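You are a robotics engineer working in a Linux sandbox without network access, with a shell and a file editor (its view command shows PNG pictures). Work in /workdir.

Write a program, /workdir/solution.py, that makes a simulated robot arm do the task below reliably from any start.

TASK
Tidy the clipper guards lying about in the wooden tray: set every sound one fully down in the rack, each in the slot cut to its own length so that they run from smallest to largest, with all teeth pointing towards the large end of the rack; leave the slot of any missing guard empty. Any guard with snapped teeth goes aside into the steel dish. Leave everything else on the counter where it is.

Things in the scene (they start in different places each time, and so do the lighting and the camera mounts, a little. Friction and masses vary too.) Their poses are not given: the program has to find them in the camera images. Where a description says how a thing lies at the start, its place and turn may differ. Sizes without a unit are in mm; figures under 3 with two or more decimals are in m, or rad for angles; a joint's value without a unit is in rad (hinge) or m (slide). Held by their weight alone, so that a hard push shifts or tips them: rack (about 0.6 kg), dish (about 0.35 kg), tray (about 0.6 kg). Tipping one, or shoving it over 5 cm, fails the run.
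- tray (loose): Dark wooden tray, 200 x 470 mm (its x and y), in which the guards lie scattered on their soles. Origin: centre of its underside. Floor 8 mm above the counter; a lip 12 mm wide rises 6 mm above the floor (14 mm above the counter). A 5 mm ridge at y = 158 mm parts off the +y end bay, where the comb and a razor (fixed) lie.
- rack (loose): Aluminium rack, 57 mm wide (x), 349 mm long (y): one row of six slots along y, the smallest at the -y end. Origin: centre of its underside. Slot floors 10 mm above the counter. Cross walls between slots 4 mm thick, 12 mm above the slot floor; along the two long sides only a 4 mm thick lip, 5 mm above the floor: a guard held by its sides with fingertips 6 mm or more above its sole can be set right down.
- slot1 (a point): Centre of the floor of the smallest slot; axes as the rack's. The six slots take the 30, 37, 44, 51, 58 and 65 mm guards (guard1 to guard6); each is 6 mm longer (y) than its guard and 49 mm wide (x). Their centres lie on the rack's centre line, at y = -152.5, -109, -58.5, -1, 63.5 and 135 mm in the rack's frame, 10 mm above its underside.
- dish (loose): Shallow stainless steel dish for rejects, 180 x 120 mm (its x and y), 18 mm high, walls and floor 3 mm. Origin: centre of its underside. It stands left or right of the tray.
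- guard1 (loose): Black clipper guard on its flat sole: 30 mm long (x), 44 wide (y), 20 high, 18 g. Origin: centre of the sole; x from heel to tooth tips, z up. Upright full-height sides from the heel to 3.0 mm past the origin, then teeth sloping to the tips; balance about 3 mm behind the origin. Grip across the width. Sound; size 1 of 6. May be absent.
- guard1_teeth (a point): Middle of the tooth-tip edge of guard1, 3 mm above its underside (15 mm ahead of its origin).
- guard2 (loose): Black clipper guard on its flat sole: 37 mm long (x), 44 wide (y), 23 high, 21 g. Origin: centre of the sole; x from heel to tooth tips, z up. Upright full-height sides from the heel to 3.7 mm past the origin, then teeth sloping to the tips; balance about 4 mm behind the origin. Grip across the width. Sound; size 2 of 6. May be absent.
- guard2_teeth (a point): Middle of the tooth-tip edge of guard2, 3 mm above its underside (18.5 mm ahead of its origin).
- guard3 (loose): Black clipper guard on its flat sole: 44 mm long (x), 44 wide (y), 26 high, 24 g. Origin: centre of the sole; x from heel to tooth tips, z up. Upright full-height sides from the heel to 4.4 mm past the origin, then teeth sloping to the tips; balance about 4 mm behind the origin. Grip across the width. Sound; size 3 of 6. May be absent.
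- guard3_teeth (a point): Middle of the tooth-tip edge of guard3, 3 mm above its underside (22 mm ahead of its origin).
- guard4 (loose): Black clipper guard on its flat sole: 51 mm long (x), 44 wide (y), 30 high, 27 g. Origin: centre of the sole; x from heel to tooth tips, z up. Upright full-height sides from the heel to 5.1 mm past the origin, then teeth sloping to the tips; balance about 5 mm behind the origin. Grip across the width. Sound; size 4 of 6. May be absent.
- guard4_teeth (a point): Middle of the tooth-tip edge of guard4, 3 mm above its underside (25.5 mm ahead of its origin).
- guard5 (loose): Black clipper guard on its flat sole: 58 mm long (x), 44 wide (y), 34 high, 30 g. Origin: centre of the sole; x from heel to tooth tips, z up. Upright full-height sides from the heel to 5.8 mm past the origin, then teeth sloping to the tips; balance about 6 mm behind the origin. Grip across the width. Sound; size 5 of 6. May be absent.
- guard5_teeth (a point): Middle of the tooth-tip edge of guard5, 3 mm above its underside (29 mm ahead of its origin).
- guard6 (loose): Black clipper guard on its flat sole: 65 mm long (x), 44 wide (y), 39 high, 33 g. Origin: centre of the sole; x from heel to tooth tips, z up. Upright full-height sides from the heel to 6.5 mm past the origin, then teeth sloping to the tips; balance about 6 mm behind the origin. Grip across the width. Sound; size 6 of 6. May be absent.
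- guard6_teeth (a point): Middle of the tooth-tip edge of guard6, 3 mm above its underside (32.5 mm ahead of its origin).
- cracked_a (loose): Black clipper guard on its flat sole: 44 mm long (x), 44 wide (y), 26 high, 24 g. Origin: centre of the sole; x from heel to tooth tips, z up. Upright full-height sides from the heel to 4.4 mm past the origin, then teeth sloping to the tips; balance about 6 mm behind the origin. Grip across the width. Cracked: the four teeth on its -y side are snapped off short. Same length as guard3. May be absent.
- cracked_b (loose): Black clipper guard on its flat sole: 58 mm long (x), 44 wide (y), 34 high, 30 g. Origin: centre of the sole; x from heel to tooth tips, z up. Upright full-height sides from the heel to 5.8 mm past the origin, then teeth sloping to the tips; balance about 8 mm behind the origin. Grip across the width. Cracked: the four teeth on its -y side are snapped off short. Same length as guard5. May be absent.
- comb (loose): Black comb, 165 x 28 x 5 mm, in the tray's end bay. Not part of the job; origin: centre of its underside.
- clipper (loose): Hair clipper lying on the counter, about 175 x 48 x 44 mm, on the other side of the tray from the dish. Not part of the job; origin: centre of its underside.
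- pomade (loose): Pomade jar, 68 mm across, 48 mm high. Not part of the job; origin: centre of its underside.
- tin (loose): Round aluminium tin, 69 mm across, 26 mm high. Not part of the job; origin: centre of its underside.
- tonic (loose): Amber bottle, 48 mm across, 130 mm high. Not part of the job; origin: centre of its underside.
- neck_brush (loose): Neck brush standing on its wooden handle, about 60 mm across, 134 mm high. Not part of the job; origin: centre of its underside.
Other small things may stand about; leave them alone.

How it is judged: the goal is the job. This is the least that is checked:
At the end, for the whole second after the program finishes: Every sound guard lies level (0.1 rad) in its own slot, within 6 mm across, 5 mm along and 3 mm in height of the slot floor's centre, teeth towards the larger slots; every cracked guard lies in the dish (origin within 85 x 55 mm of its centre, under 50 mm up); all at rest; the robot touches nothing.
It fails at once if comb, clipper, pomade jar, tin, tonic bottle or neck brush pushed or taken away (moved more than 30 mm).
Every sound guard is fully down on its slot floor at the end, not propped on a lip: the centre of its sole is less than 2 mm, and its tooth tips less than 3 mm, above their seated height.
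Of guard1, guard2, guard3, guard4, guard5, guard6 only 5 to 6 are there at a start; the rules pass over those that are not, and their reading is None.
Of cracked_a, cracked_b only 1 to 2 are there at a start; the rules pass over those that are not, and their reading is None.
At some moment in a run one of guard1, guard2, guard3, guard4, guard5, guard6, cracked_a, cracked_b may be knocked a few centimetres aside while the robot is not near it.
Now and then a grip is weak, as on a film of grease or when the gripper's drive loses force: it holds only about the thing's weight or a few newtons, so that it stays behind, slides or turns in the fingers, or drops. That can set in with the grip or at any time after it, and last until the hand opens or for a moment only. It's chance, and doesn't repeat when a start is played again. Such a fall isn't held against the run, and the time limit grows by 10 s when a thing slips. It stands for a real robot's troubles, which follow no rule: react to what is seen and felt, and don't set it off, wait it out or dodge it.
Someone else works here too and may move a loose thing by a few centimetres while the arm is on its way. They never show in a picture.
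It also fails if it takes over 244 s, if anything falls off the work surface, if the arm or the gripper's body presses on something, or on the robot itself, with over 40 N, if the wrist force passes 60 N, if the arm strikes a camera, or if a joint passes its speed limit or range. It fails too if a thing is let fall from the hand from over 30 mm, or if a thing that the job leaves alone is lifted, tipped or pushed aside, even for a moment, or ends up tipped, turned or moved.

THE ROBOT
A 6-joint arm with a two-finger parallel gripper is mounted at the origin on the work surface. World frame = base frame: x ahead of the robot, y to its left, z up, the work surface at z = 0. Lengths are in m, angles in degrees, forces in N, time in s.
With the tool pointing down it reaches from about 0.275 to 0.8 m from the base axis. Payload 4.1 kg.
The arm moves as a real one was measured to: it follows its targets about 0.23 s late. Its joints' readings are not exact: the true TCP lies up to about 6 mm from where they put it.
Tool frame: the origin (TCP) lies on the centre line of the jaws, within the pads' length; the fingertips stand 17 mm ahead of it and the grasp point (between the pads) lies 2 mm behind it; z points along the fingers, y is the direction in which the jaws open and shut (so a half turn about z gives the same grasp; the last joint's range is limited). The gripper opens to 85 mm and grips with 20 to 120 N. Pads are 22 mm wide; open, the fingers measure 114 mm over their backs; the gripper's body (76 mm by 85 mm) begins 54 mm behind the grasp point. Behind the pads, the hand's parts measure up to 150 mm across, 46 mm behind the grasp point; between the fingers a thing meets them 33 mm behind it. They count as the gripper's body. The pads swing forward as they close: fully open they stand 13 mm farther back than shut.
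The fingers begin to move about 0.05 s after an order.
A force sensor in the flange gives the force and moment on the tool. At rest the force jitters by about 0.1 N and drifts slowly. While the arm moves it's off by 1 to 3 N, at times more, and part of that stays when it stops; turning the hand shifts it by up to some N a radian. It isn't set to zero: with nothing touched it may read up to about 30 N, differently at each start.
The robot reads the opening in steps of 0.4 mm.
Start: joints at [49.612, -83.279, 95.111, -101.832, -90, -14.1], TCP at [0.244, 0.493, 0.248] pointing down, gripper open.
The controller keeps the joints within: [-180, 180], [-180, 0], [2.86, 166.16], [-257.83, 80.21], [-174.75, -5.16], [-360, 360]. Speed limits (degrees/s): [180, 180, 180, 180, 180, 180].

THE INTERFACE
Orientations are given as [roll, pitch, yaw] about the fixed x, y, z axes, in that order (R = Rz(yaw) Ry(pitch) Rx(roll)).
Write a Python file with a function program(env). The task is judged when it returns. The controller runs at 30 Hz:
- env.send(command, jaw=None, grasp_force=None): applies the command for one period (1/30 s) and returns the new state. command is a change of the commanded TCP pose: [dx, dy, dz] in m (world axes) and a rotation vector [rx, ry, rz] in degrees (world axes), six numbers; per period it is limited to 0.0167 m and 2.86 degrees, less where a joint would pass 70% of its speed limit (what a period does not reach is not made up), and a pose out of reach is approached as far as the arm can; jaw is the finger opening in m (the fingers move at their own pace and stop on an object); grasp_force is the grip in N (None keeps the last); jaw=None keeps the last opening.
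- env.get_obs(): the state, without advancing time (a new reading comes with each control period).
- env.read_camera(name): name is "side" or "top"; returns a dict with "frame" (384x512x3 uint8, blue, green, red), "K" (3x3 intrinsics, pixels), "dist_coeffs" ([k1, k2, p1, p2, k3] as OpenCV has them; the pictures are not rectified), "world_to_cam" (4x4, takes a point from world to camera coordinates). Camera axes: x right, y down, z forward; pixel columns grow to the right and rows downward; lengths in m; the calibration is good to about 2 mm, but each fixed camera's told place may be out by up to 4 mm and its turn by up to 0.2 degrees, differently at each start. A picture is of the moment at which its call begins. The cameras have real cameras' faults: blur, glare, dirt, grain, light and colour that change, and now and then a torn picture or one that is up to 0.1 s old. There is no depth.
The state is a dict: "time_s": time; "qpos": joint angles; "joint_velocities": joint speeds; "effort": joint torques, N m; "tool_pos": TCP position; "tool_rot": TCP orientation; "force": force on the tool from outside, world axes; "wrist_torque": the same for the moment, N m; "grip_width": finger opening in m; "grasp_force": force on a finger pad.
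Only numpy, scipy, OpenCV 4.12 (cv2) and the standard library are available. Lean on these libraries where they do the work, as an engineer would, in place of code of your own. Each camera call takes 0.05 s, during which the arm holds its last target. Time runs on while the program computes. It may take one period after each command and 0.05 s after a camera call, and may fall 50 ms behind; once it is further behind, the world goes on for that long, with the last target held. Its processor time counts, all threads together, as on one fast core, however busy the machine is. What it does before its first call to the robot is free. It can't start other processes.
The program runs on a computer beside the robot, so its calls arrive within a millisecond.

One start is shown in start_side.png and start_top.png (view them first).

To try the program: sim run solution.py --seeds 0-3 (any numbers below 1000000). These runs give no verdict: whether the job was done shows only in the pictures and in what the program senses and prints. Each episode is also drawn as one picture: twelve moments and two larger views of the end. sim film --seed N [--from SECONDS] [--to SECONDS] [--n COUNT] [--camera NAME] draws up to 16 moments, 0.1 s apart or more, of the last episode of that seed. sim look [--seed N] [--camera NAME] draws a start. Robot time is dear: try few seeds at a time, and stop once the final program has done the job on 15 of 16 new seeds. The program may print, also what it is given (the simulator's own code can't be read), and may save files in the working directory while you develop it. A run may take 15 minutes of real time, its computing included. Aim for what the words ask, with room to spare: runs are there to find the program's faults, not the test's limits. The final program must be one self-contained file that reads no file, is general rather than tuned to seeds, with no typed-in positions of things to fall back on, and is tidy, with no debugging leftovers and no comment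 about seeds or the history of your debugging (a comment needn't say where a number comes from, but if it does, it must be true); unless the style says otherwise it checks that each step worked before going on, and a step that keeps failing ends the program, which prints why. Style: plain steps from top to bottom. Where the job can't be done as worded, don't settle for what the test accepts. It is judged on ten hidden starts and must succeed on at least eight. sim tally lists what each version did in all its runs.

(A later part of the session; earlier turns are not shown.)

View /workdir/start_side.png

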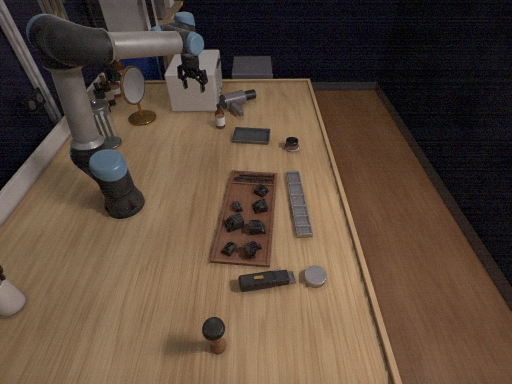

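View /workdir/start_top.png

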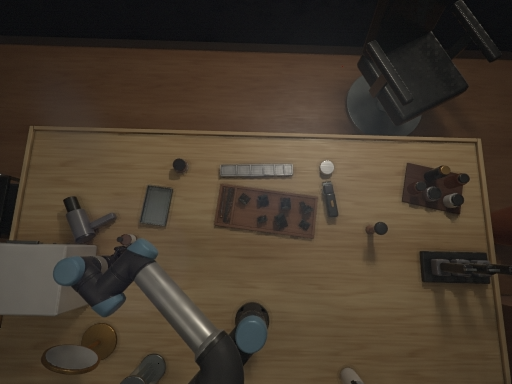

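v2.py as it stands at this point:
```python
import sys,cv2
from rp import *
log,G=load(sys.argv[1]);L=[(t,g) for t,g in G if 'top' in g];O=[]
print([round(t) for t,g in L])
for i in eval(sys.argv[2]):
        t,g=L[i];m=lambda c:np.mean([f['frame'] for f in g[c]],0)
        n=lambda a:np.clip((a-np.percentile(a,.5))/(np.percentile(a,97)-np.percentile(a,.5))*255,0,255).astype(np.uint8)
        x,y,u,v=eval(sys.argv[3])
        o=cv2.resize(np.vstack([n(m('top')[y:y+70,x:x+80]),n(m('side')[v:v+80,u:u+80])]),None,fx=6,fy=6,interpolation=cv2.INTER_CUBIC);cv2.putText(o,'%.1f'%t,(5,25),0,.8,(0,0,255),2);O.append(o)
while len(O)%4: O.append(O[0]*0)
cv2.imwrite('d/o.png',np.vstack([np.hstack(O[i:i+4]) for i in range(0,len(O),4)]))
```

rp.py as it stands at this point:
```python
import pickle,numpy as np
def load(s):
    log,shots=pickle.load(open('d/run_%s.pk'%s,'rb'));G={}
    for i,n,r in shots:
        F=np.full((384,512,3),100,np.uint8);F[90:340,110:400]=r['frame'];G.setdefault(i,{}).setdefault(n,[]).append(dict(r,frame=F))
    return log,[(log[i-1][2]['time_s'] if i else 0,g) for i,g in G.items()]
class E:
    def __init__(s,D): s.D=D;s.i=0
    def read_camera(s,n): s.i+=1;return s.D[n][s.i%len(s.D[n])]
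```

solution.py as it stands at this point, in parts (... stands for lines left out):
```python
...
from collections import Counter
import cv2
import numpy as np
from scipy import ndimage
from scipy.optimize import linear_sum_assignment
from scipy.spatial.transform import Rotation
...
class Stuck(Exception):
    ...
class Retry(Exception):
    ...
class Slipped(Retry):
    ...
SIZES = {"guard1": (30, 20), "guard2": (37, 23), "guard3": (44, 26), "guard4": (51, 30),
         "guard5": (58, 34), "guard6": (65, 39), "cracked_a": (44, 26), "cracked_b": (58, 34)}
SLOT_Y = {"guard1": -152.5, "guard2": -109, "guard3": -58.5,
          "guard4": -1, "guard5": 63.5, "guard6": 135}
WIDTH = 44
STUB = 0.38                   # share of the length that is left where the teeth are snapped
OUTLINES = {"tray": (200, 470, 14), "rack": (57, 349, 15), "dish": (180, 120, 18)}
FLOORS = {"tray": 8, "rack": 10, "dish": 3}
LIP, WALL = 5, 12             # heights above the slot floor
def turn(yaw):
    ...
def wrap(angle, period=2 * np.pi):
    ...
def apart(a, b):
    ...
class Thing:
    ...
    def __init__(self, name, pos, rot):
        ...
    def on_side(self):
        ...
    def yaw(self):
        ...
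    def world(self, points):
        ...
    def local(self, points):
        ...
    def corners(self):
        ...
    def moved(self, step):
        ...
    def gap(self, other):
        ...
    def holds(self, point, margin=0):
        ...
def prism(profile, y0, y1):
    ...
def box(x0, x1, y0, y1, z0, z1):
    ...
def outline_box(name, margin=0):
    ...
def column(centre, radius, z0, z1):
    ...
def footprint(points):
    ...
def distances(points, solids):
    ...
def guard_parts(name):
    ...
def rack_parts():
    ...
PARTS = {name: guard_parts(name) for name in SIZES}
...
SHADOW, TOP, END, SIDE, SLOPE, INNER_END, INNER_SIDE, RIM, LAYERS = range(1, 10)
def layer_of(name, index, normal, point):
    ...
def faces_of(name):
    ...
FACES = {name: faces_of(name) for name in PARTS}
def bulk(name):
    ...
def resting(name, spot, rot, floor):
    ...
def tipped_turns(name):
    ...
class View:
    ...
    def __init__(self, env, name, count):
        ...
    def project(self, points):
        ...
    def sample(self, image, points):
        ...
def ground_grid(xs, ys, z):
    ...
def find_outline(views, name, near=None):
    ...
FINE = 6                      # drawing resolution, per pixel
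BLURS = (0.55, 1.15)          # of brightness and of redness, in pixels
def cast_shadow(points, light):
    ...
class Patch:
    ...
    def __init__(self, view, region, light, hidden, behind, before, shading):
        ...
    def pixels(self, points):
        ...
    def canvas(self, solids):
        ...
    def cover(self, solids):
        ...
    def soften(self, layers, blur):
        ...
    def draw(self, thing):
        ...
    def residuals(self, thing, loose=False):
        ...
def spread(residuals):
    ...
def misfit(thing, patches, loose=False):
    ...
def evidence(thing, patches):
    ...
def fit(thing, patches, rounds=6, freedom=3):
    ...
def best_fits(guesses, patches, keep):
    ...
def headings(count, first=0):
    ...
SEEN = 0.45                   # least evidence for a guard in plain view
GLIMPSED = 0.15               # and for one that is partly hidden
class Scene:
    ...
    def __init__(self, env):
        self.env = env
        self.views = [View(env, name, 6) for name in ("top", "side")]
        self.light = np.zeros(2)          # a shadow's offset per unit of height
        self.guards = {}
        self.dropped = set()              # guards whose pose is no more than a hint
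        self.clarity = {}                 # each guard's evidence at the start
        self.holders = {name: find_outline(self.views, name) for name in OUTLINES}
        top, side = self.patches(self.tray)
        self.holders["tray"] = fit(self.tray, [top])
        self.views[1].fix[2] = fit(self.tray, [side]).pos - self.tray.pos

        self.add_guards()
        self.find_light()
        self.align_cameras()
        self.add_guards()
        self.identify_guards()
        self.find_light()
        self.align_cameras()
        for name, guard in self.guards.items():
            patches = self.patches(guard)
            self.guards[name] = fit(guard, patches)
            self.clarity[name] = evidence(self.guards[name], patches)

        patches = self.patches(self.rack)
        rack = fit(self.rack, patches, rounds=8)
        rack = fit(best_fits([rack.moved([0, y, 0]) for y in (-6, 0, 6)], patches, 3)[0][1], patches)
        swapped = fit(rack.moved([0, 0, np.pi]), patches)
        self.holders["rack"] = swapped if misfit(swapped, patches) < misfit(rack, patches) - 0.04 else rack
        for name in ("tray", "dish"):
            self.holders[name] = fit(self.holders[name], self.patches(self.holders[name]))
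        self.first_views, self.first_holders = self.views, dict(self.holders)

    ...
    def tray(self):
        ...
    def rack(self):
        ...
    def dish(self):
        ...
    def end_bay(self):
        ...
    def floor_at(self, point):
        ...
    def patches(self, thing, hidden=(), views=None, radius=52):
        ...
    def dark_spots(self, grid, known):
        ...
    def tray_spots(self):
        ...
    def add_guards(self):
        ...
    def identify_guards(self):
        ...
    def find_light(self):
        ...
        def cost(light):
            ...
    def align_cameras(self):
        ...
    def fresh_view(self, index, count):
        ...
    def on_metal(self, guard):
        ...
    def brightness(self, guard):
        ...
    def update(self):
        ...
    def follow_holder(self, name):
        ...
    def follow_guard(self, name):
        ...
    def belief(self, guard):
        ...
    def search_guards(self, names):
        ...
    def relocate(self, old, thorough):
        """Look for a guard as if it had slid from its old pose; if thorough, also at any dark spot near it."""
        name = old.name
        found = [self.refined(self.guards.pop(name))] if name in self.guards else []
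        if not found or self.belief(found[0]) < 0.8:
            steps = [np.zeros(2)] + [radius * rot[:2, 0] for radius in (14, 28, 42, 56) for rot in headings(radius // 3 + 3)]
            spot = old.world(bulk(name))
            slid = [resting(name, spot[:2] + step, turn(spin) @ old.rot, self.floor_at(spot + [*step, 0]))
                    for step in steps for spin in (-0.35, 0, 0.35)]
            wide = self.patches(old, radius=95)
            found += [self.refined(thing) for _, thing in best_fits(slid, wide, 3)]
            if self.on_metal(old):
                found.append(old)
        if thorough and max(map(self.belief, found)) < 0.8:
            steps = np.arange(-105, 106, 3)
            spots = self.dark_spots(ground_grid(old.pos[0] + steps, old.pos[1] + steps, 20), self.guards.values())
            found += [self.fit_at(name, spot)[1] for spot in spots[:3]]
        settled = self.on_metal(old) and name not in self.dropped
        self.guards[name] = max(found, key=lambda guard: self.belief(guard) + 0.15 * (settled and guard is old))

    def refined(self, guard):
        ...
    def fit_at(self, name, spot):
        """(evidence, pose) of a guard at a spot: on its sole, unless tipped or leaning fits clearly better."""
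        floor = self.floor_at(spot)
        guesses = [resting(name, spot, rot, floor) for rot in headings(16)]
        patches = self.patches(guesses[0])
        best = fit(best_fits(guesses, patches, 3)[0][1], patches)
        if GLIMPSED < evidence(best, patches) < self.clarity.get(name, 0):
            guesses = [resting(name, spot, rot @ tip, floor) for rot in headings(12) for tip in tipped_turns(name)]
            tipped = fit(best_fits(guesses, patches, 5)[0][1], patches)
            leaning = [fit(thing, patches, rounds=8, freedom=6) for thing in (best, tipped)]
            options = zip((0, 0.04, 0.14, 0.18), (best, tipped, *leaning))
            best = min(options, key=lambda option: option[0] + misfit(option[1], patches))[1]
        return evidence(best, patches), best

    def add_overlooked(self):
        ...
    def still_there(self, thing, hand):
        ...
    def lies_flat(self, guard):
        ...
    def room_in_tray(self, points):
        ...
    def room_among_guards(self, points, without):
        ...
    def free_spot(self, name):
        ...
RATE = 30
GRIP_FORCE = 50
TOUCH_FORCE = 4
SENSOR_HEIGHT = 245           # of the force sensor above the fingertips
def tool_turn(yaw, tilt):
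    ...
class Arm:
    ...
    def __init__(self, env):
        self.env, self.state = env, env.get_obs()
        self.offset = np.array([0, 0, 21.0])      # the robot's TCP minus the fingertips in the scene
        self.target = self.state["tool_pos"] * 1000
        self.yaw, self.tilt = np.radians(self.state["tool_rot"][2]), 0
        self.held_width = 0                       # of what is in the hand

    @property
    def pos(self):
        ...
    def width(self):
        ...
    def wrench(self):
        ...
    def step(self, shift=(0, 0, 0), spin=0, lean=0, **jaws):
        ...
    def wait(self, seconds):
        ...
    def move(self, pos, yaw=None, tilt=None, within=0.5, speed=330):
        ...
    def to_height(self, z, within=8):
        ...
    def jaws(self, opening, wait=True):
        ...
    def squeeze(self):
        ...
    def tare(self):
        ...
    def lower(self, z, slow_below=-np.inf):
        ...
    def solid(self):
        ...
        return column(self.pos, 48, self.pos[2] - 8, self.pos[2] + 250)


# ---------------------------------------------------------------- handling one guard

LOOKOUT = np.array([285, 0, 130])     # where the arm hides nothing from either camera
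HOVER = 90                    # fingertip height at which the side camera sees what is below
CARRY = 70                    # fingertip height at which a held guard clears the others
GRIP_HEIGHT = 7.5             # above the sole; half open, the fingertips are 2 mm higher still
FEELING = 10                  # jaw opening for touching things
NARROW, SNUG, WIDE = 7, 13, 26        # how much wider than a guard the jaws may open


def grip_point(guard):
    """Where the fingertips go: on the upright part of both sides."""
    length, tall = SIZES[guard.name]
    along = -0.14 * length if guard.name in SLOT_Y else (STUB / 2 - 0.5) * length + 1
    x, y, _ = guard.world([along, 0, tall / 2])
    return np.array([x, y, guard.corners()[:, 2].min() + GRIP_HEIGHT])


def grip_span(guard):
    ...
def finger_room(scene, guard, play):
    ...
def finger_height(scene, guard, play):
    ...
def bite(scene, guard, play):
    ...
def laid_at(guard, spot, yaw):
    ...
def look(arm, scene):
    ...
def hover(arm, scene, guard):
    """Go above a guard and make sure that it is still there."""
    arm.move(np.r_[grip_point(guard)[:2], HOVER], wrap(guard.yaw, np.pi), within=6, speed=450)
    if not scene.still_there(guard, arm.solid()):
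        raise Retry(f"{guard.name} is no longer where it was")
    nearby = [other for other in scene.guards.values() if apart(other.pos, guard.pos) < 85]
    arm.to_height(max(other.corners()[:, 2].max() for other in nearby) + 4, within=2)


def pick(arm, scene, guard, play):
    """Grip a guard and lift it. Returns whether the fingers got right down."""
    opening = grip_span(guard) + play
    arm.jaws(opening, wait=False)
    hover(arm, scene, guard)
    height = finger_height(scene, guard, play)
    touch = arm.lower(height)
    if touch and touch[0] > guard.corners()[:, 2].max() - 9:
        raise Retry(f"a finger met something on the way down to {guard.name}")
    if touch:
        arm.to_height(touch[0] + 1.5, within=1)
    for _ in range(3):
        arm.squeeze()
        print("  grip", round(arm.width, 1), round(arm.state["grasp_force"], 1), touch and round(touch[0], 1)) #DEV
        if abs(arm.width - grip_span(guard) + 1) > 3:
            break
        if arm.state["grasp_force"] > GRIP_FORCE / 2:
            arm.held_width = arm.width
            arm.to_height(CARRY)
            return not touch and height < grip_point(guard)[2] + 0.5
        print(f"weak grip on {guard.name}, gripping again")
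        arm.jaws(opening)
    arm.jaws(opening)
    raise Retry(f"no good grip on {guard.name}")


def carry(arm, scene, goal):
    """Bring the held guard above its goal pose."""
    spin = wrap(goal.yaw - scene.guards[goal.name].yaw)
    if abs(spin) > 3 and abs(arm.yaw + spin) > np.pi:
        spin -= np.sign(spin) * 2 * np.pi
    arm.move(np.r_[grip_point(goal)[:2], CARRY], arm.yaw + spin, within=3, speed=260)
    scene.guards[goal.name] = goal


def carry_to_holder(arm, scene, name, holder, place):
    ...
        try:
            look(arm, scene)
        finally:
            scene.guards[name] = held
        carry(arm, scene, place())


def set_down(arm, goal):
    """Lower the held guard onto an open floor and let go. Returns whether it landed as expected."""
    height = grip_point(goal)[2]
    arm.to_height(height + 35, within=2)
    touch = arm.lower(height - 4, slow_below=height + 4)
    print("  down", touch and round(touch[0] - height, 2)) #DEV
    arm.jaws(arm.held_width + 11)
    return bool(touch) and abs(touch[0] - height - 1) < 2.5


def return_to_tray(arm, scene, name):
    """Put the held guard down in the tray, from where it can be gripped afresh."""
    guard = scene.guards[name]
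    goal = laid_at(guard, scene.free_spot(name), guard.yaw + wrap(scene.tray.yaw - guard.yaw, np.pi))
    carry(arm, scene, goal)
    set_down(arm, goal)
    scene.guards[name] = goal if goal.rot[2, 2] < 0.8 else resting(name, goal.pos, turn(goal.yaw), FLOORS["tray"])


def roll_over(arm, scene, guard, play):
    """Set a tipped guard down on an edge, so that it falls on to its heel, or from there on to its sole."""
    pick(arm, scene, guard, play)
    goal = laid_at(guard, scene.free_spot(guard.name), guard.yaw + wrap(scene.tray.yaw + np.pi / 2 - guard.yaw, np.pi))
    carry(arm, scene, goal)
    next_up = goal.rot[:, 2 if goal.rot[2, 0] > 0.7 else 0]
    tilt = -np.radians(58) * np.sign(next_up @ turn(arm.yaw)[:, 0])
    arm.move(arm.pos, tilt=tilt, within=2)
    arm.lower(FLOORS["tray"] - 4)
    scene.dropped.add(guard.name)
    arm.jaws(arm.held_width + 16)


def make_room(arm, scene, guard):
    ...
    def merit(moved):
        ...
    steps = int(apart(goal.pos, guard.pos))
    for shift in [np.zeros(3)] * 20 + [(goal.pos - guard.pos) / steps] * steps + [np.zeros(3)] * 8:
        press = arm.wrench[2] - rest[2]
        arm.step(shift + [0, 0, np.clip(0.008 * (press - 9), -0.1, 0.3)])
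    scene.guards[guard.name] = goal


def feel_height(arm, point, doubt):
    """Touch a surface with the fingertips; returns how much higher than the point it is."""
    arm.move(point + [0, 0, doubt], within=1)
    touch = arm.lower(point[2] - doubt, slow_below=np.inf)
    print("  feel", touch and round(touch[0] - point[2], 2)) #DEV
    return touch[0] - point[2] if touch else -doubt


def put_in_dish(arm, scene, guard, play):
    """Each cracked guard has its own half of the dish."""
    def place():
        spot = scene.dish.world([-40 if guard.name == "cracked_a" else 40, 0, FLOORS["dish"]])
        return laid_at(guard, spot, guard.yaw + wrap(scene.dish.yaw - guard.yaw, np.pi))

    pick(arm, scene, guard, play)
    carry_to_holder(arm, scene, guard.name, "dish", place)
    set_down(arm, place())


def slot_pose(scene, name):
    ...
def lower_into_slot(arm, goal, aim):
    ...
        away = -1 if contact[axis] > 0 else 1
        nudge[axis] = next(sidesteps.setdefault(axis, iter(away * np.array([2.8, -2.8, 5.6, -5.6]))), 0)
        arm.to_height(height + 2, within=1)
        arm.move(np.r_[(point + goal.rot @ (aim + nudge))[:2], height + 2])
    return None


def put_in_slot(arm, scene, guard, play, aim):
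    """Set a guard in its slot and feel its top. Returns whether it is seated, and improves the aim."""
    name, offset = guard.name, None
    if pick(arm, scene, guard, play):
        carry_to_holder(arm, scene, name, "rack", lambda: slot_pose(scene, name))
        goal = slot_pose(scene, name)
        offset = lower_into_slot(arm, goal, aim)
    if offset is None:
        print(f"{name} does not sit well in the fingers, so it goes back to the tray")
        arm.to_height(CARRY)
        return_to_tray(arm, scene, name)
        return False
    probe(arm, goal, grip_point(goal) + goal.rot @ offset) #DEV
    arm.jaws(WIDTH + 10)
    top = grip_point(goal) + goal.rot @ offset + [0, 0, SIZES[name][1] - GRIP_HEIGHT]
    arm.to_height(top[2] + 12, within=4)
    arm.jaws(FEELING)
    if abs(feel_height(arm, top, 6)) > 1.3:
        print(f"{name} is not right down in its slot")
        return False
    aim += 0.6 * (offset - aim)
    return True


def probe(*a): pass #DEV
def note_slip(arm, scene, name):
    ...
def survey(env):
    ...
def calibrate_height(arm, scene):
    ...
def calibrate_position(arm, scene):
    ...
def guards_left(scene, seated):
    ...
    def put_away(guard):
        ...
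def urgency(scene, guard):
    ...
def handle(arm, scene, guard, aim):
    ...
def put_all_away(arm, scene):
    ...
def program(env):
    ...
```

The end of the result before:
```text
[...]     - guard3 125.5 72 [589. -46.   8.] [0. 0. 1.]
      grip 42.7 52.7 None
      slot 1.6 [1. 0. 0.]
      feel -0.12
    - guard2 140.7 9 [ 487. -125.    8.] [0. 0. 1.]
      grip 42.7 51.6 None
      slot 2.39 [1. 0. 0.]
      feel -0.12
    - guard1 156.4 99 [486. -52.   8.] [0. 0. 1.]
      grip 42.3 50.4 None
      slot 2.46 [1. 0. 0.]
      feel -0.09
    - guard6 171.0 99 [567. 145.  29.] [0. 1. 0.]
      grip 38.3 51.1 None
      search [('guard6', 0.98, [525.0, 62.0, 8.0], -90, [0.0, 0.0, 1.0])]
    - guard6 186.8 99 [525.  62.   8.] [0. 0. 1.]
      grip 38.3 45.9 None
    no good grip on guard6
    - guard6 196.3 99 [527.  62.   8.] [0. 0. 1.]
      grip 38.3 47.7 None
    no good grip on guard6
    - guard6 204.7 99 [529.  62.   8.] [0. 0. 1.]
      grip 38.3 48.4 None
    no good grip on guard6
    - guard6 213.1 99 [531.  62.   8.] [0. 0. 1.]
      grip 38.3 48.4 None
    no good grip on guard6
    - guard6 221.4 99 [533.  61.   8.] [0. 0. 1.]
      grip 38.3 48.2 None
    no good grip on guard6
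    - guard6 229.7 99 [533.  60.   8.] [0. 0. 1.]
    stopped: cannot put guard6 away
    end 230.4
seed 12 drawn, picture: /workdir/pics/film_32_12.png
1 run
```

```bash
cd /workdir; python3 v2.py 11 "[1,2,3,4,5,7,8,9]" "(222,155,225,150)"; cp d/o.png d/o1.png; python3 v2.py 12 "[10,11,12,13]" "(200,155,230,140)";cp d/o.png d/o2.png; sim film --seed 2 --from 160 --to 167 --n 16 --camera side;sim film --seed 11 --from 134 --to 141.5 --n 8 --camera side; python3 - <<'E'
from rp import *
np.set_printoptions(suppress=True,linewidth=200)
for s,a,b in ((2,160,166.5),(11,136,140.5)):
  log,G=load(s)
  for c,k,o in log[::5]:
    if a<o['time_s']<b : print(round(o['time_s'],1),(o['tool_pos']*1e3).round(),o['tool_rot'].round(),o['force'].round(1),round(o['grip_width']*1e3),round(o['grasp_force']))
E
```

View /workdir/d/o1.png

View /workdir/d/o2.png

```text
[0, 27, 40, 49, 59, 74, 90, 105, 113, 125]
[0, 26, 36, 49, 66, 73, 89, 98, 110, 125, 141, 156, 171, 187, 196, 205, 213, 221, 230]
picture: /workdir/pics/part_1_2.png
picture: /workdir/pics/part_2_11.png
160.1 [ 484. -115.   93.] [180.  -1. -96.] [-5.4 -0.3 -8.9] 34 50
160.3 [ 484. -115.   93.] [180.  -4. -97.] [-5.7 -0.6 -9.2] 34 50
160.5 [ 484. -115.   93.] [180.  -9. -97.] [-5.5 -0.4 -8.5] 34 50
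160.6 [ 484. -115.   92.] [180. -15. -97.] [-6.  -0.1 -8.5] 34 50
160.8 [ 483. -115.   92.] [180. -23. -97.] [-5.3  0.2 -8.6] 34 50
161.0 [ 483. -116.   91.] [180. -32. -97.] [-4.7  0.5 -8.4] 34 50
161.1 [ 483. -116.   92.] [180. -40. -97.] [-5.2 -0.1 -9.5] 34 50
161.3 [ 483. -116.   92.] [180. -48. -97.] [-5.1 -0.  -8.9] 34 50
161.5 [ 483. -115.   92.] [180. -53. -97.] [-5.5  0.7 -9.6] 34 50
161.6 [ 483. -115.   93.] [180. -56. -97.] [-4.9  0.5 -9.7] 34 50
161.8 [ 483. -115.   93.] [180. -58. -97.] [-5.6  0.6 -9.4] 34 50
162.0 [ 483. -115.   92.] [180. -58. -97.] [-5.3  0.3 -9.2] 34 50
162.1 [ 483. -115.   89.] [180. -58. -97.] [-5.   0.4 -9.2] 34 50
162.3 [ 483. -115.   86.] [180. -58. -97.] [-4.9  0.1 -9.6] 34 50
162.5 [ 483. -115.   82.] [180. -58. -97.] [-5.2  0.4 -9.7] 34 50
162.6 [ 483. -115.   78.] [180. -58. -97.] [-5.7  0.2 -9.3] 34 50
162.8 [ 483. -115.   75.] [180. -58. -97.] [-5.2  0.3 -9. ] 34 50
163.0 [ 483. -115.   71.] [180. -58. -97.] [-5.4  0.5 -9.2] 34 50
163.1 [ 483. -115.   67.] [180. -58. -97.] [-5.1  0.6 -8.7] 34 50
163.3 [ 483. -115.   64.] [180. -58. -97.] [-5.   0.3 -9. ] 34 50
163.5 [ 483. -115.   60.] [180. -58. -97.] [-5.2  0.  -9.4] 34 50
163.6 [ 483. -115.   56.] [180. -58. -97.] [-5.4  0.5 -9.5] 34 50
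163.8 [ 483. -115.   53.] [180. -58. -97.] [-5.   0.3 -9.1] 34 50
164.0 [ 483. -115.   49.] [180. -58. -97.] [-5.1  0.1 -9.3] 34 50
164.1 [ 483. -115.   45.] [180. -58. -97.] [-5.4  1.4 -5.6] 34 50
164.3 [ 484. -115.   45.] [-180.  -58.  -97.] [-5.3 -1.   3. ] 34 51
164.5 [ 484. -115.   45.] [-180.  -58.  -97.] [-5.2  0.1 -9. ] 40 0
164.6 [ 483. -115.   46.] [180. -58. -97.] [-4.7 -0.2 -9.2] 50 0
164.8 [ 483. -115.   52.] [180. -58. -97.] [-5.9 -0.3 -9.9] 50 0
165.0 [ 484. -115.   72.] [180. -58. -97.] [ -4.3  -0.6 -10.1] 50 0
165.1 [ 484. -115.   97.] [-180.  -58.  -97.] [-5.1  0.1 -8.7] 50 0
165.3 [ 483. -115.  109.] [-180.  -58.  -97.] [-4.5  0.6 -9. ] 50 0
165.5 [ 481. -113.  112.] [-180.  -57.  -95.] [-3.9  0.2 -9.6] 50 0
165.6 [ 475. -110.  114.] [180. -55. -93.] [-5.5 -0.9 -9.6] 50 0
165.8 [ 465. -105.  116.] [180. -53. -88.] [-6.  -0.  -8.6] 50 0
166.0 [452. -98. 118.] [180. -49. -82.] [-3.8 -0.2 -9. ] 50 0
166.1 [435. -89. 122.] [179. -44. -74.] [-6.1 -0.5 -8. ] 50 0
166.3 [417. -80. 126.] [179. -38. -65.] [-5.8 -2.2 -9.4] 50 0
166.5 [397. -69. 130.] [179. -33. -55.] [-4.2 -1.6 -8. ] 50 0
136.1 [669. 114.  56.] [180.   0. -93.] [-4.8  9.1 -3.7] 43 51
136.3 [669. 114.  55.] [180.  -0. -93.] [-4.7  8.9 -3.8] 43 51
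136.4 [669. 114.  53.] [180.   0. -93.] [-4.7  8.9 -3.3] 43 51
136.6 [669. 114.  51.] [180.  -0. -93.] [-5.2  8.9 -3.3] 43 51
136.8 [669. 114.  49.] [180.  -0. -93.] [-5.2  8.6 -2.9] 43 51
136.9 [669. 114.  47.] [180.  -0. -93.] [-4.4  9.1 -3.6] 43 51
137.1 [669. 114.  46.] [-180.    0.  -93.] [-3.2  9.1 -3.4] 43 51
137.3 [669. 114.  44.] [-180.    0.  -93.] [-3.2  9.4 -2.8] 43 51
137.4 [670. 114.  42.] [-180.   -0.  -93.] [-7.9  8.5  9.1] 43 52
137.6 [669. 114.  42.] [-180.    0.  -93.] [-4.8  9.2 -1.3] 43 51
137.8 [669. 114.  43.] [-180.    0.  -93.] [-4.9  8.8 -2.9] 54 0
137.9 [669. 114.  45.] [180.  -0. -93.] [-5.2  8.6 -3.9] 54 0
138.1 [669. 114.  57.] [180.   0. -93.] [-4.4  8.9 -3.6] 54 0
138.3 [669. 114.  69.] [-180.    0.  -93.] [-4.9  9.3 -2.7] 54 0
138.4 [669. 114.  73.] [-180.    0.  -93.] [-4.7  9.  -3.5] 48 0
138.6 [669. 114.  74.] [-180.   -0.  -93.] [-4.3  9.3 -3.7] 41 50
138.8 [669. 114.  75.] [-180.   -0.  -93.] [-4.2  9.1 -3.8] 41 50
138.9 [669. 114.  75.] [-180.   -0.  -93.] [-4.4  9.  -4. ] 41 50
139.1 [669. 114.  75.] [-180.   -0.  -93.] [-4.3  9.  -3.8] 41 50
139.3 [669. 114.  75.] [-180.   -0.  -93.] [-4.3  9.  -3.8] 41 50
139.4 [669. 114.  75.] [-180.    0.  -93.] [-4.3  8.8 -3.8] 41 50
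139.6 [670. 114.  74.] [-180.    0.  -92.] [-9.1  9.6 13.1] 41 52
139.8 [670. 114.  73.] [-180.    0.  -92.] [-12.8  10.6  33. ] 41 54
139.9 [671. 114.  73.] [-180.    0.  -92.] [-13.7  10.6  38.5] 41 55
140.1 [671. 114.  73.] [-180.    0.  -92.] [-14.6  10.7  39.8] 41 55
140.3 [671. 114.  73.] [-180.    0.  -92.] [-14.9  11.   40.2] 41 55
140.4 [671. 114.  73.] [-180.    0.  -92.] [-14.8  10.8  40.5] 41 55
```

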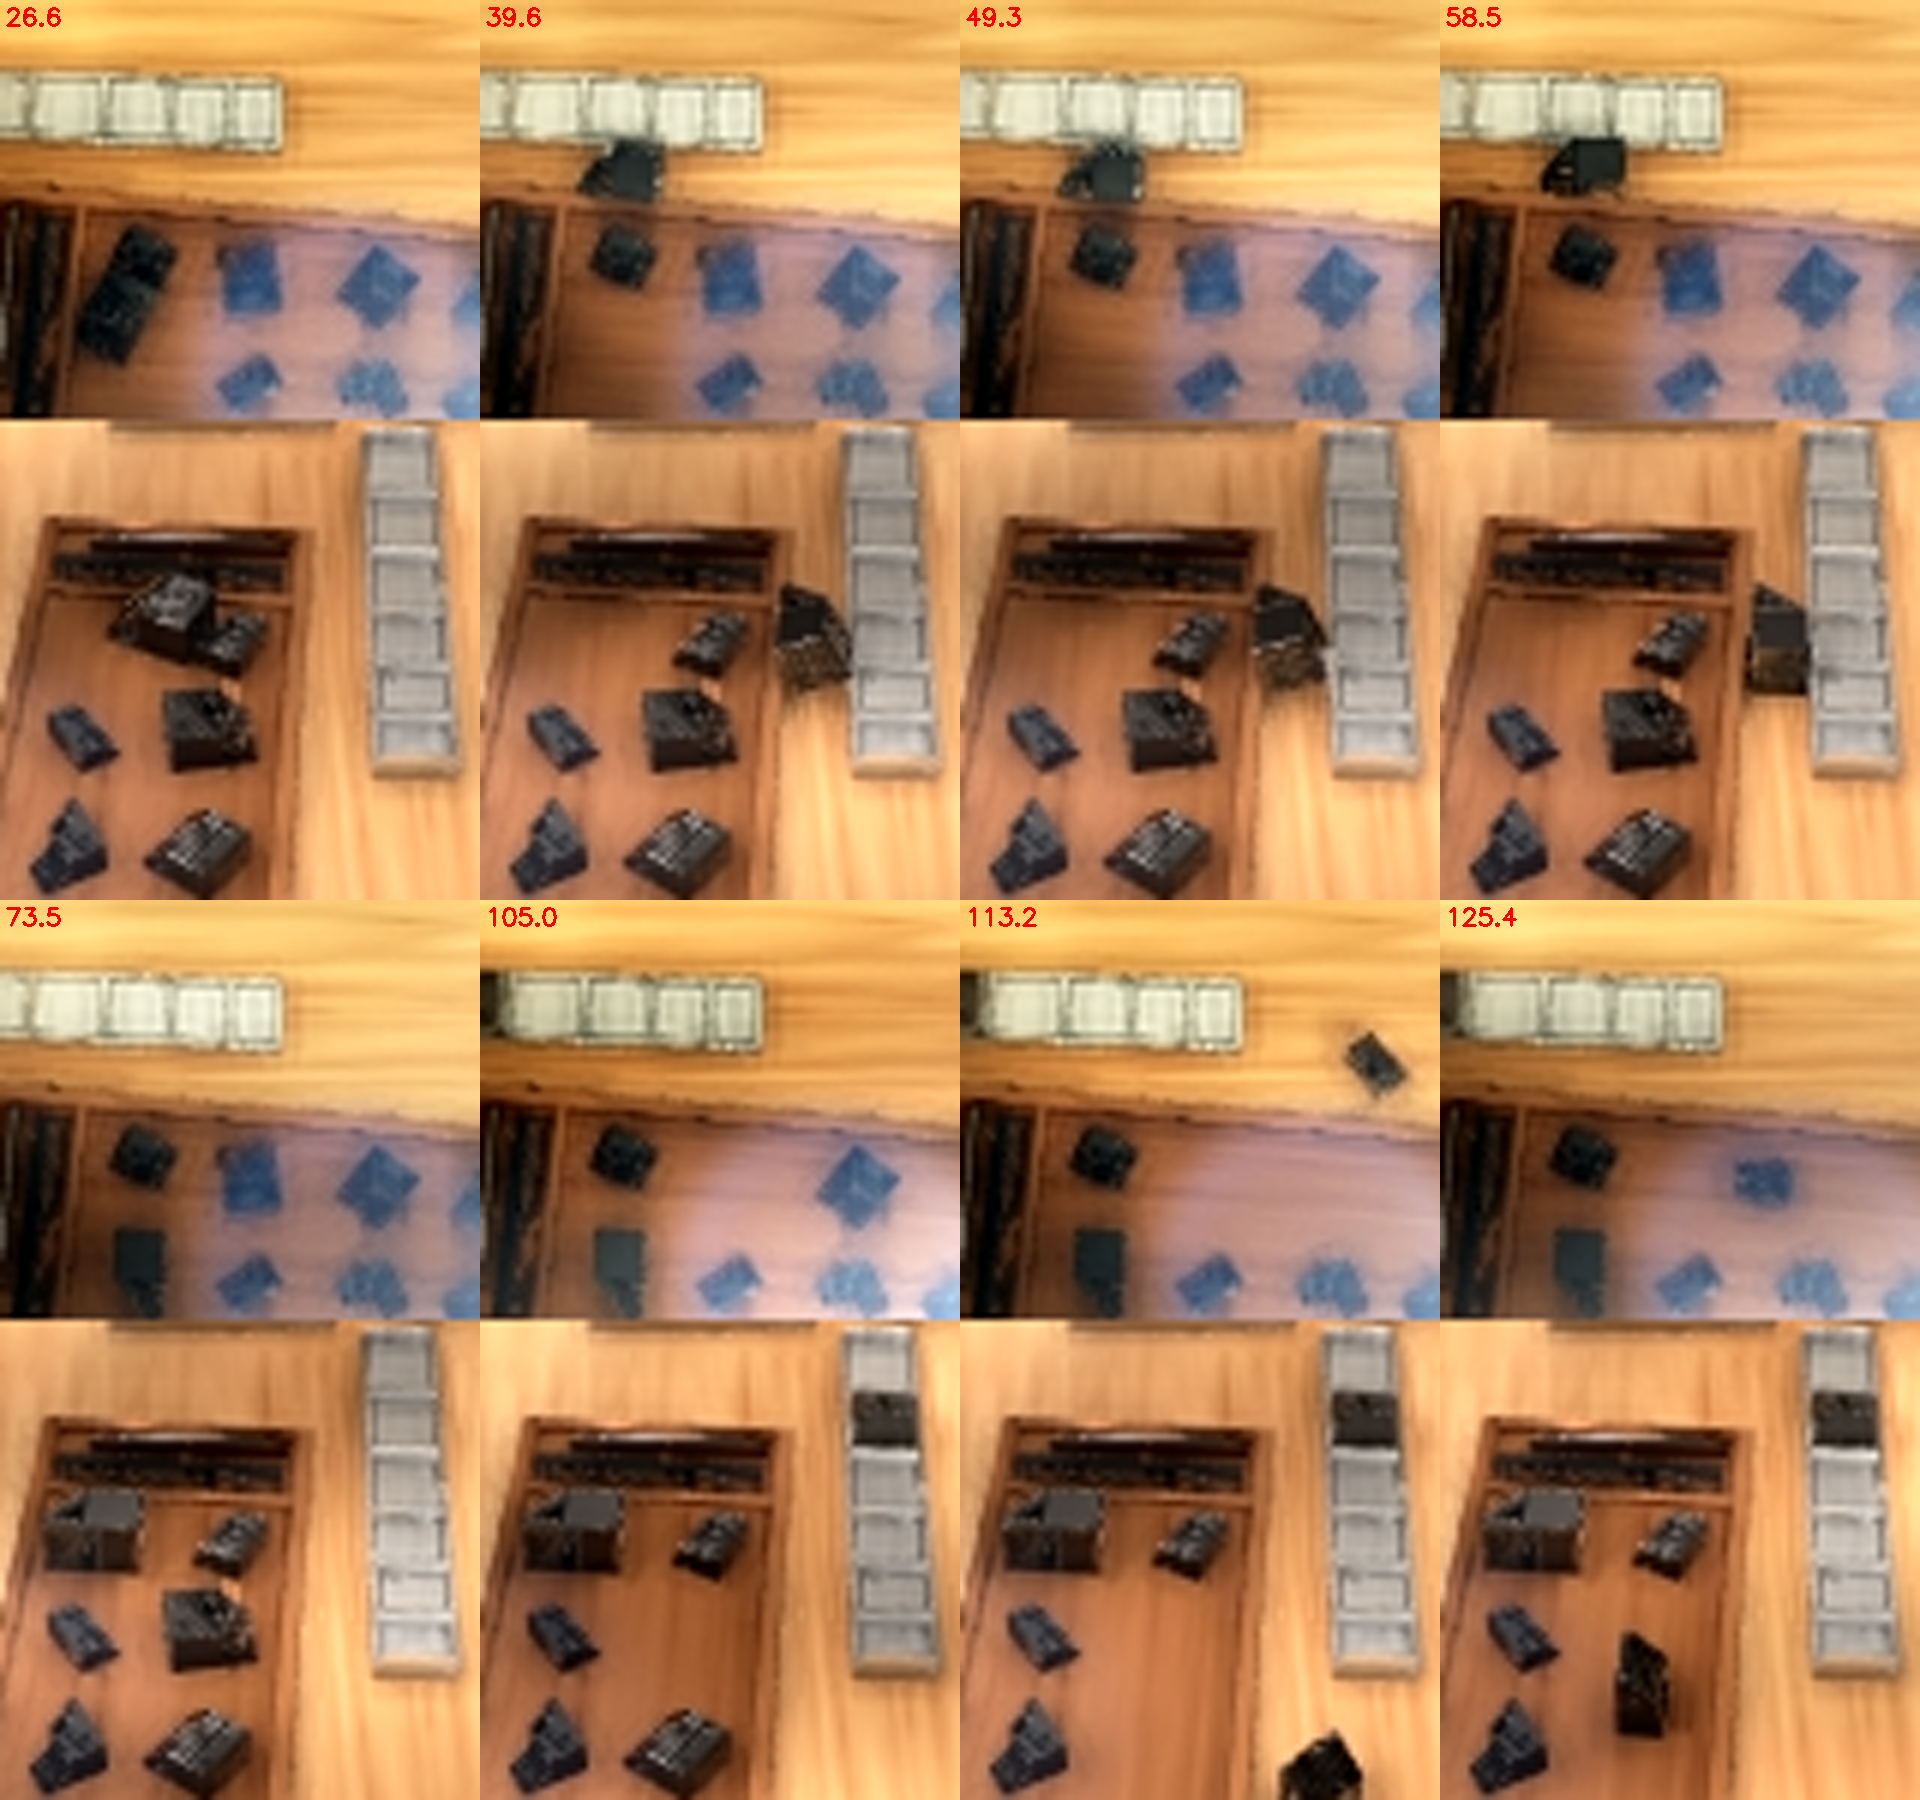

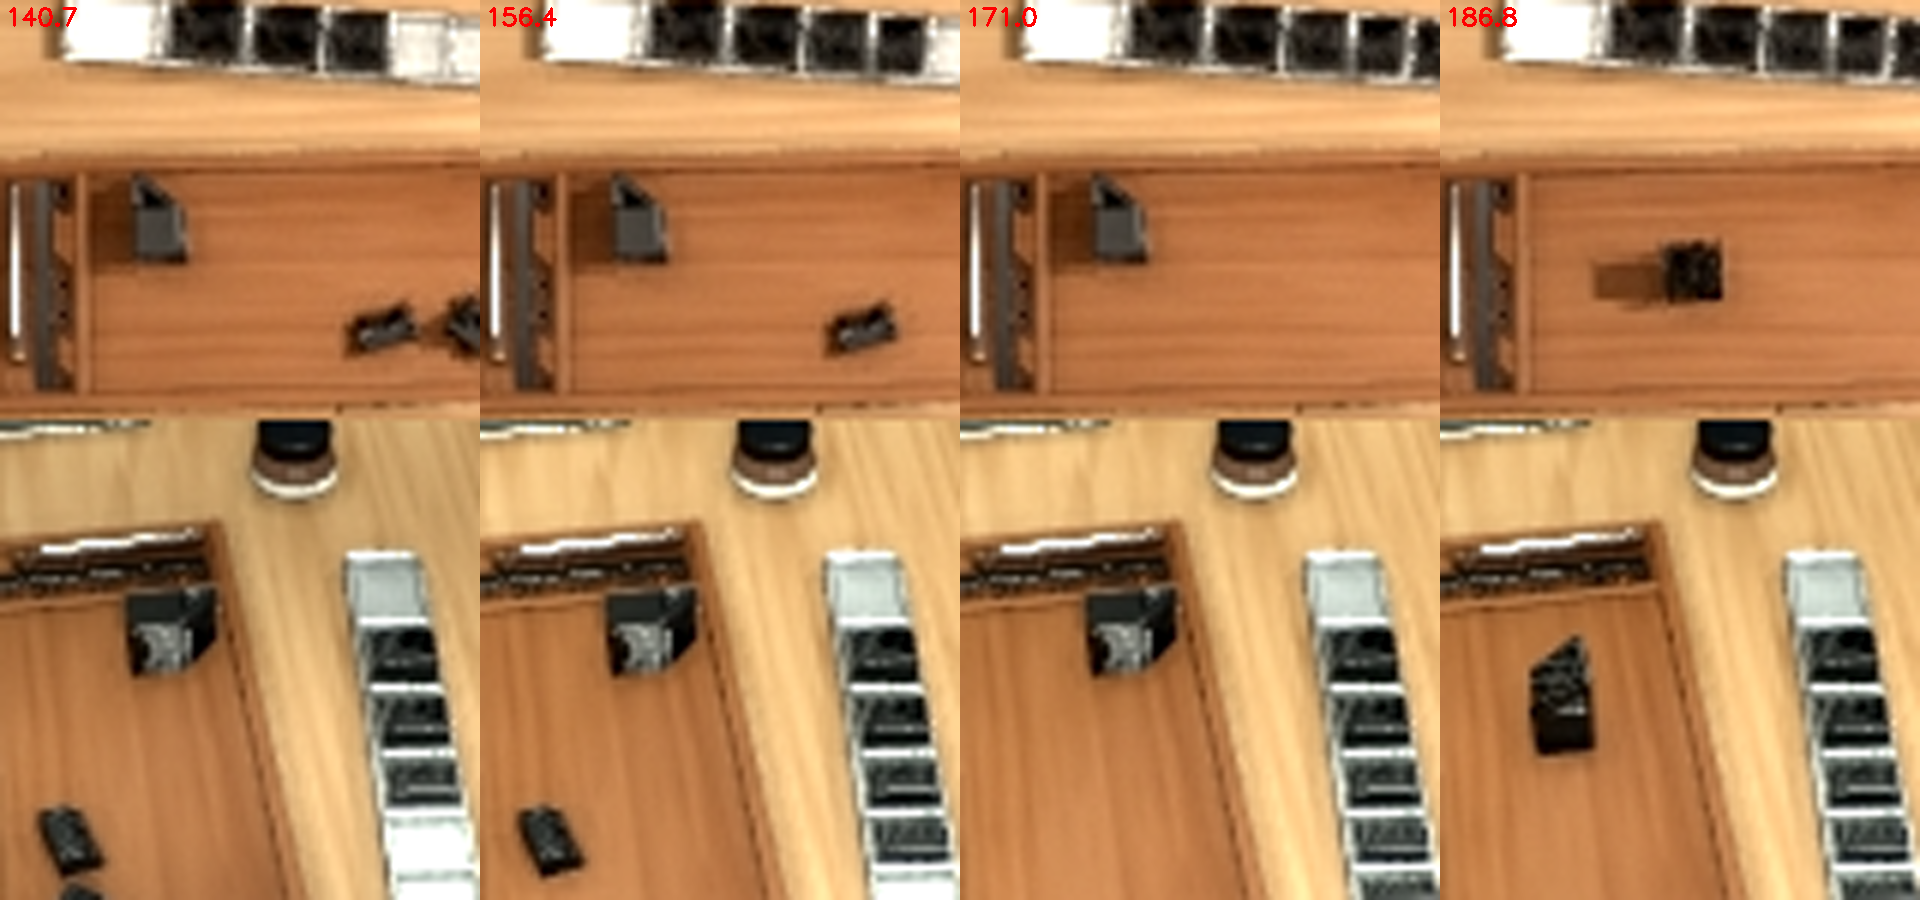

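```bash
cd /workdir; python3 - <<'E'
s=open('solution.py').read()
s=s.replace("self.dropped = set()              # guards whose pose is no more than a hint","self.unsure = set()               # guards whose pose is no more than a hint").replace(".dropped",".unsure")
s=s.replace("if thorough and max(map(self.belief, found)) < 0.8:","if thorough and (name in self.unsure or max(map(self.belief, found)) < 0.8):")
s=s.replace("        if GLIMPSED < evidence(best, patches) < self.clarity.get(name, 0):","        if name in self.clarity and evidence(best, patches) > GLIMPSED / 2:")
s=s.replace("tipped = fit(best_fits(guesses, patches, 5)[0][1], patches)","tipped = fit(best_fits(guesses, patches, 6)[0][1], patches)")
s=s.replace('''    return np.array([x, y, guard.corners()[:, 2].min() + GRIP_HEIGHT])''','''    heights = guard.corners()[:, 2]
    return np.array([x, y, max(heights.min() + GRIP_HEIGHT, heights.max() - REACH)])''')
s=s.replace("CARRY = 70                    # fingertip height at which a held guard clears the others\n","CLEARANCE = 13                # between a carried guard and the others\nREACH = 42                    # how far a guard may stand up between the fingers\n")
s=s.replace("        self.held_width = 0                       # of what is in the hand\n","        self.held_width = 0                       # of what is in the hand\n        self.carry_height = 0                     # at which that clears everything\n")
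s=s.replace('''            arm.held_width = arm.width
            arm.to_height(CARRY)
''','''            tops = [other.corners()[:, 2].max() for other in scene.guards.values() if other is not guard]
            arm.carry_height = max(tops + [OUTLINES["dish"][2] + WALL]) + CLEARANCE + arm.pos[2] - guard.corners()[:, 2].min()
            arm.held_width = arm.width
            arm.to_height(arm.carry_height)
'''.replace('OUTLINES["dish"][2] + WALL','45')).replace("[:2], CARRY]","[:2], arm.carry_height]").replace("arm.to_height(CARRY)","arm.to_height(arm.carry_height)")
s=s.replace('''    arm.jaws(opening)
    raise Retry(f"no good grip''','''    arm.jaws(opening)
    scene.unsure.add(guard.name)
    raise Retry(f"no good grip''')
s=s.replace('''        raise Retry(f"a finger met''','''        scene.unsure.add(guard.name)
        raise Retry(f"a finger met''')
s=s.replace('''        raise Retry(f"{guard.name} is no longer''','''        scene.unsure.add(guard.name)
        raise Retry(f"{guard.name} is no longer''')
a=s.index("def feel_height");b=s.index("def put_in_dish")
s=s[:a]+s[b:]
a=s.index("    top = grip_point(goal) + goal.rot @ offset");b=s.index("    aim += 0.6")
s=s[:a]+'''    if not feels_seated(arm, goal):
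        print(f"{name} is not right down in its slot")
        return False
'''+s[b:]
s=s.replace('''def put_in_slot(''','''def feels_seated(arm, goal):
    """Touch the top of a guard that has just been let go: is it at the height that it should be?"""
    top = goal.pos[2] + SIZES[goal.name][1]
    arm.to_height(top + 13, within=3)
    arm.jaws(FEELING)
    if arm.width > FEELING + 3:
        arm.jaws(WIDTH + SNUG)
        return False
    touch = arm.lower(top - 4, slow_below=top + 3)
    print("  feel", touch and round(touch[0] - top, 2)) #DEV
    return bool(touch) and abs(touch[0] - top) < 1.3


def put_in_slot(''')
s=s.replace('''    set_down(arm, goal)
    scene.guards[name] = goal if goal.rot[2, 2] < 0.8 else resting(name, goal.pos, turn(goal.yaw), FLOORS["tray"])
''','''    set_down(arm, goal)
    scene.unsure.add(name)
''')
s=s.replace('''    arm.move(arm.pos, tilt=tilt, within=2)''','''    arm.move(arm.pos + [0, 0, 10], tilt=tilt, within=2)''')
s=s.replace('''        settled = self.on_metal(old) and name not in self.unsure
        self.guards[name] = max(found, key=lambda guard: self.belief(guard) + 0.15 * (settled and guard is old))
''','''        self.guards[name] = max(found, key=lambda guard: self.belief(guard) + 0.08 * (guard is old) + 0.04 * self.lies_flat(guard))
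''')
open('solution.py','w').write(s)
E
cat > t9.py <<'E'
import solution
from solution import *
from rp import *
import io,contextlib,copy,time
from multiprocessing import Pool
def run(a):
  s,k,name,hint,keep=a;o=io.StringIO()
  with contextlib.redirect_stdout(o):
    log,G=load(s);L=[(t,g) for t,g in G if 'top' in g]
    S=Scene(E(L[0][1]));print('SEED',s,L[k][0])
    S.guards={n:g for n,g in S.guards.items() if n in keep};S.env=E(L[1][1]);S.update()
    S.guards[name]=resting(name,np.array(hint[:2]),turn(hint[2]),S.floor_at(np.r_[hint[:2],0]));S.unsure.add(name)
    S.env=E(L[k][1]);t=time.process_time()
    try: S.update()
    except Stuck as e: print(e)
    print('cpu',round(time.process_time()-t,1))
  return o.getvalue()
J=[(11,8,'guard4',[600,-140,0.],['cracked_a','guard1','guard3']),(11,9,'guard4',[506,-85,0.],['cracked_a','guard1','guard3']),(11,2,'guard6',[590,60,1.5],['guard2','guard6','guard5','guard1']),(12,13,'guard6',[525,50,1.5],[]),(2,11,'guard5',[484,-115,1.5],[]),(2,12,'guard5',[484,-115,1.5],[]),(2,13,'guard5',[484,-115,1.5],[]),(2,5,'guard3',[600,-300,1.5],[]),(12,7,'guard4',[650,140,1.5],['guard6'][:0]),(12,8,'guard4',[522,33,0.5],['guard1','guard2'][:1])]
for o in Pool(4).map(run,J): print(o)
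E
export OMP_NUM_THREADS=1 OPENBLAS_NUM_THREADS=1; python3 t9.py | grep -v "tray:"
```

```text
SEED 11 113.2167
  search [('guard3', 0.74, [418.0, -206.0, 8.0], -155, [0.0, 0.0, 1.0])]
  search [('guard4', 1.46, [606.0, -152.0, 25.0], 131, [1.0, 0.0, 0.0])]
cpu 7.4

SEED 11 125.4083
  search [('guard3', 0.74, [418.0, -206.0, 8.0], -155, [0.0, 0.0, 1.0])]
  search [('guard4', 1.15, [505.0, -85.0, 33.0], 174, [1.0, 0.0, 0.0])]
cpu 5.8

SEED 11 39.6
  search [('guard2', 0.88, [539.0, 56.0, 8.0], 152, [0.0, 0.0, 1.0]), ('guard6', 1.03, [490.0, 79.0, 8.0], 153, [0.0, 0.0, 1.0])]
  search [('guard6', 0.63, [590.0, 59.0, 21.0], -89, [0.0, 1.0, 0.0])]
cpu 8.0

SEED 12 186.7583
  search [('guard6', 1.58, [543.0, 52.0, 40.0], 2, [1.0, 0.0, 0.0])]
cpu 5.9

SEED 2 151.9583
  dish:0.2/0.00
  search [('guard5', 1.14, [472.0, -97.0, 29.0], 172, [0.0, 1.0, 0.0])]
cpu 5.8

SEED 2 167.6333
  dish:0.2/0.00
  search [('guard5', 1.29, [507.0, -100.0, 37.0], -2, [1.0, 0.0, 0.0])]
cpu 6.8

SEED 2 182.9333
  dish:0.2/0.00
  search [('guard5', 1.32, [508.0, -92.0, 29.0], 85, [0.0, -1.0, 0.0])]
cpu 5.8

SEED 2 68.6917
  dish:0.2/0.00
  search [('guard3', 1.0, [512.0, -291.0, 8.0], -38, [0.0, 0.0, 1.0])]
cpu 10.0

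SEED 12 97.525
  search [('guard4', 0.81, [656.0, 145.0, 0.0], -144, [0.0, 0.0, 1.0])]
cpu 7.2

SEED 12 109.6917
  search [('guard1', 0.48, [485.0, -52.0, 8.0], 17, [0.0, 0.0, 1.0])]
  search [('guard1', 0.45, [486.0, -126.0, 8.0], -36, [0.0, 0.0, 1.0]), ('guard4', 0.83, [590.0, -47.0, 8.0], 12, [0.0, 0.0, 1.0])]
  search [('guard1', 0.43, [485.0, -52.0, 8.0], 17, [0.0, 0.0, 1.0]), ('guard4', 0.83, [590.0, -47.0, 8.0], 12, [0.0, 0.0, 1.0])]
cpu 27.5
```

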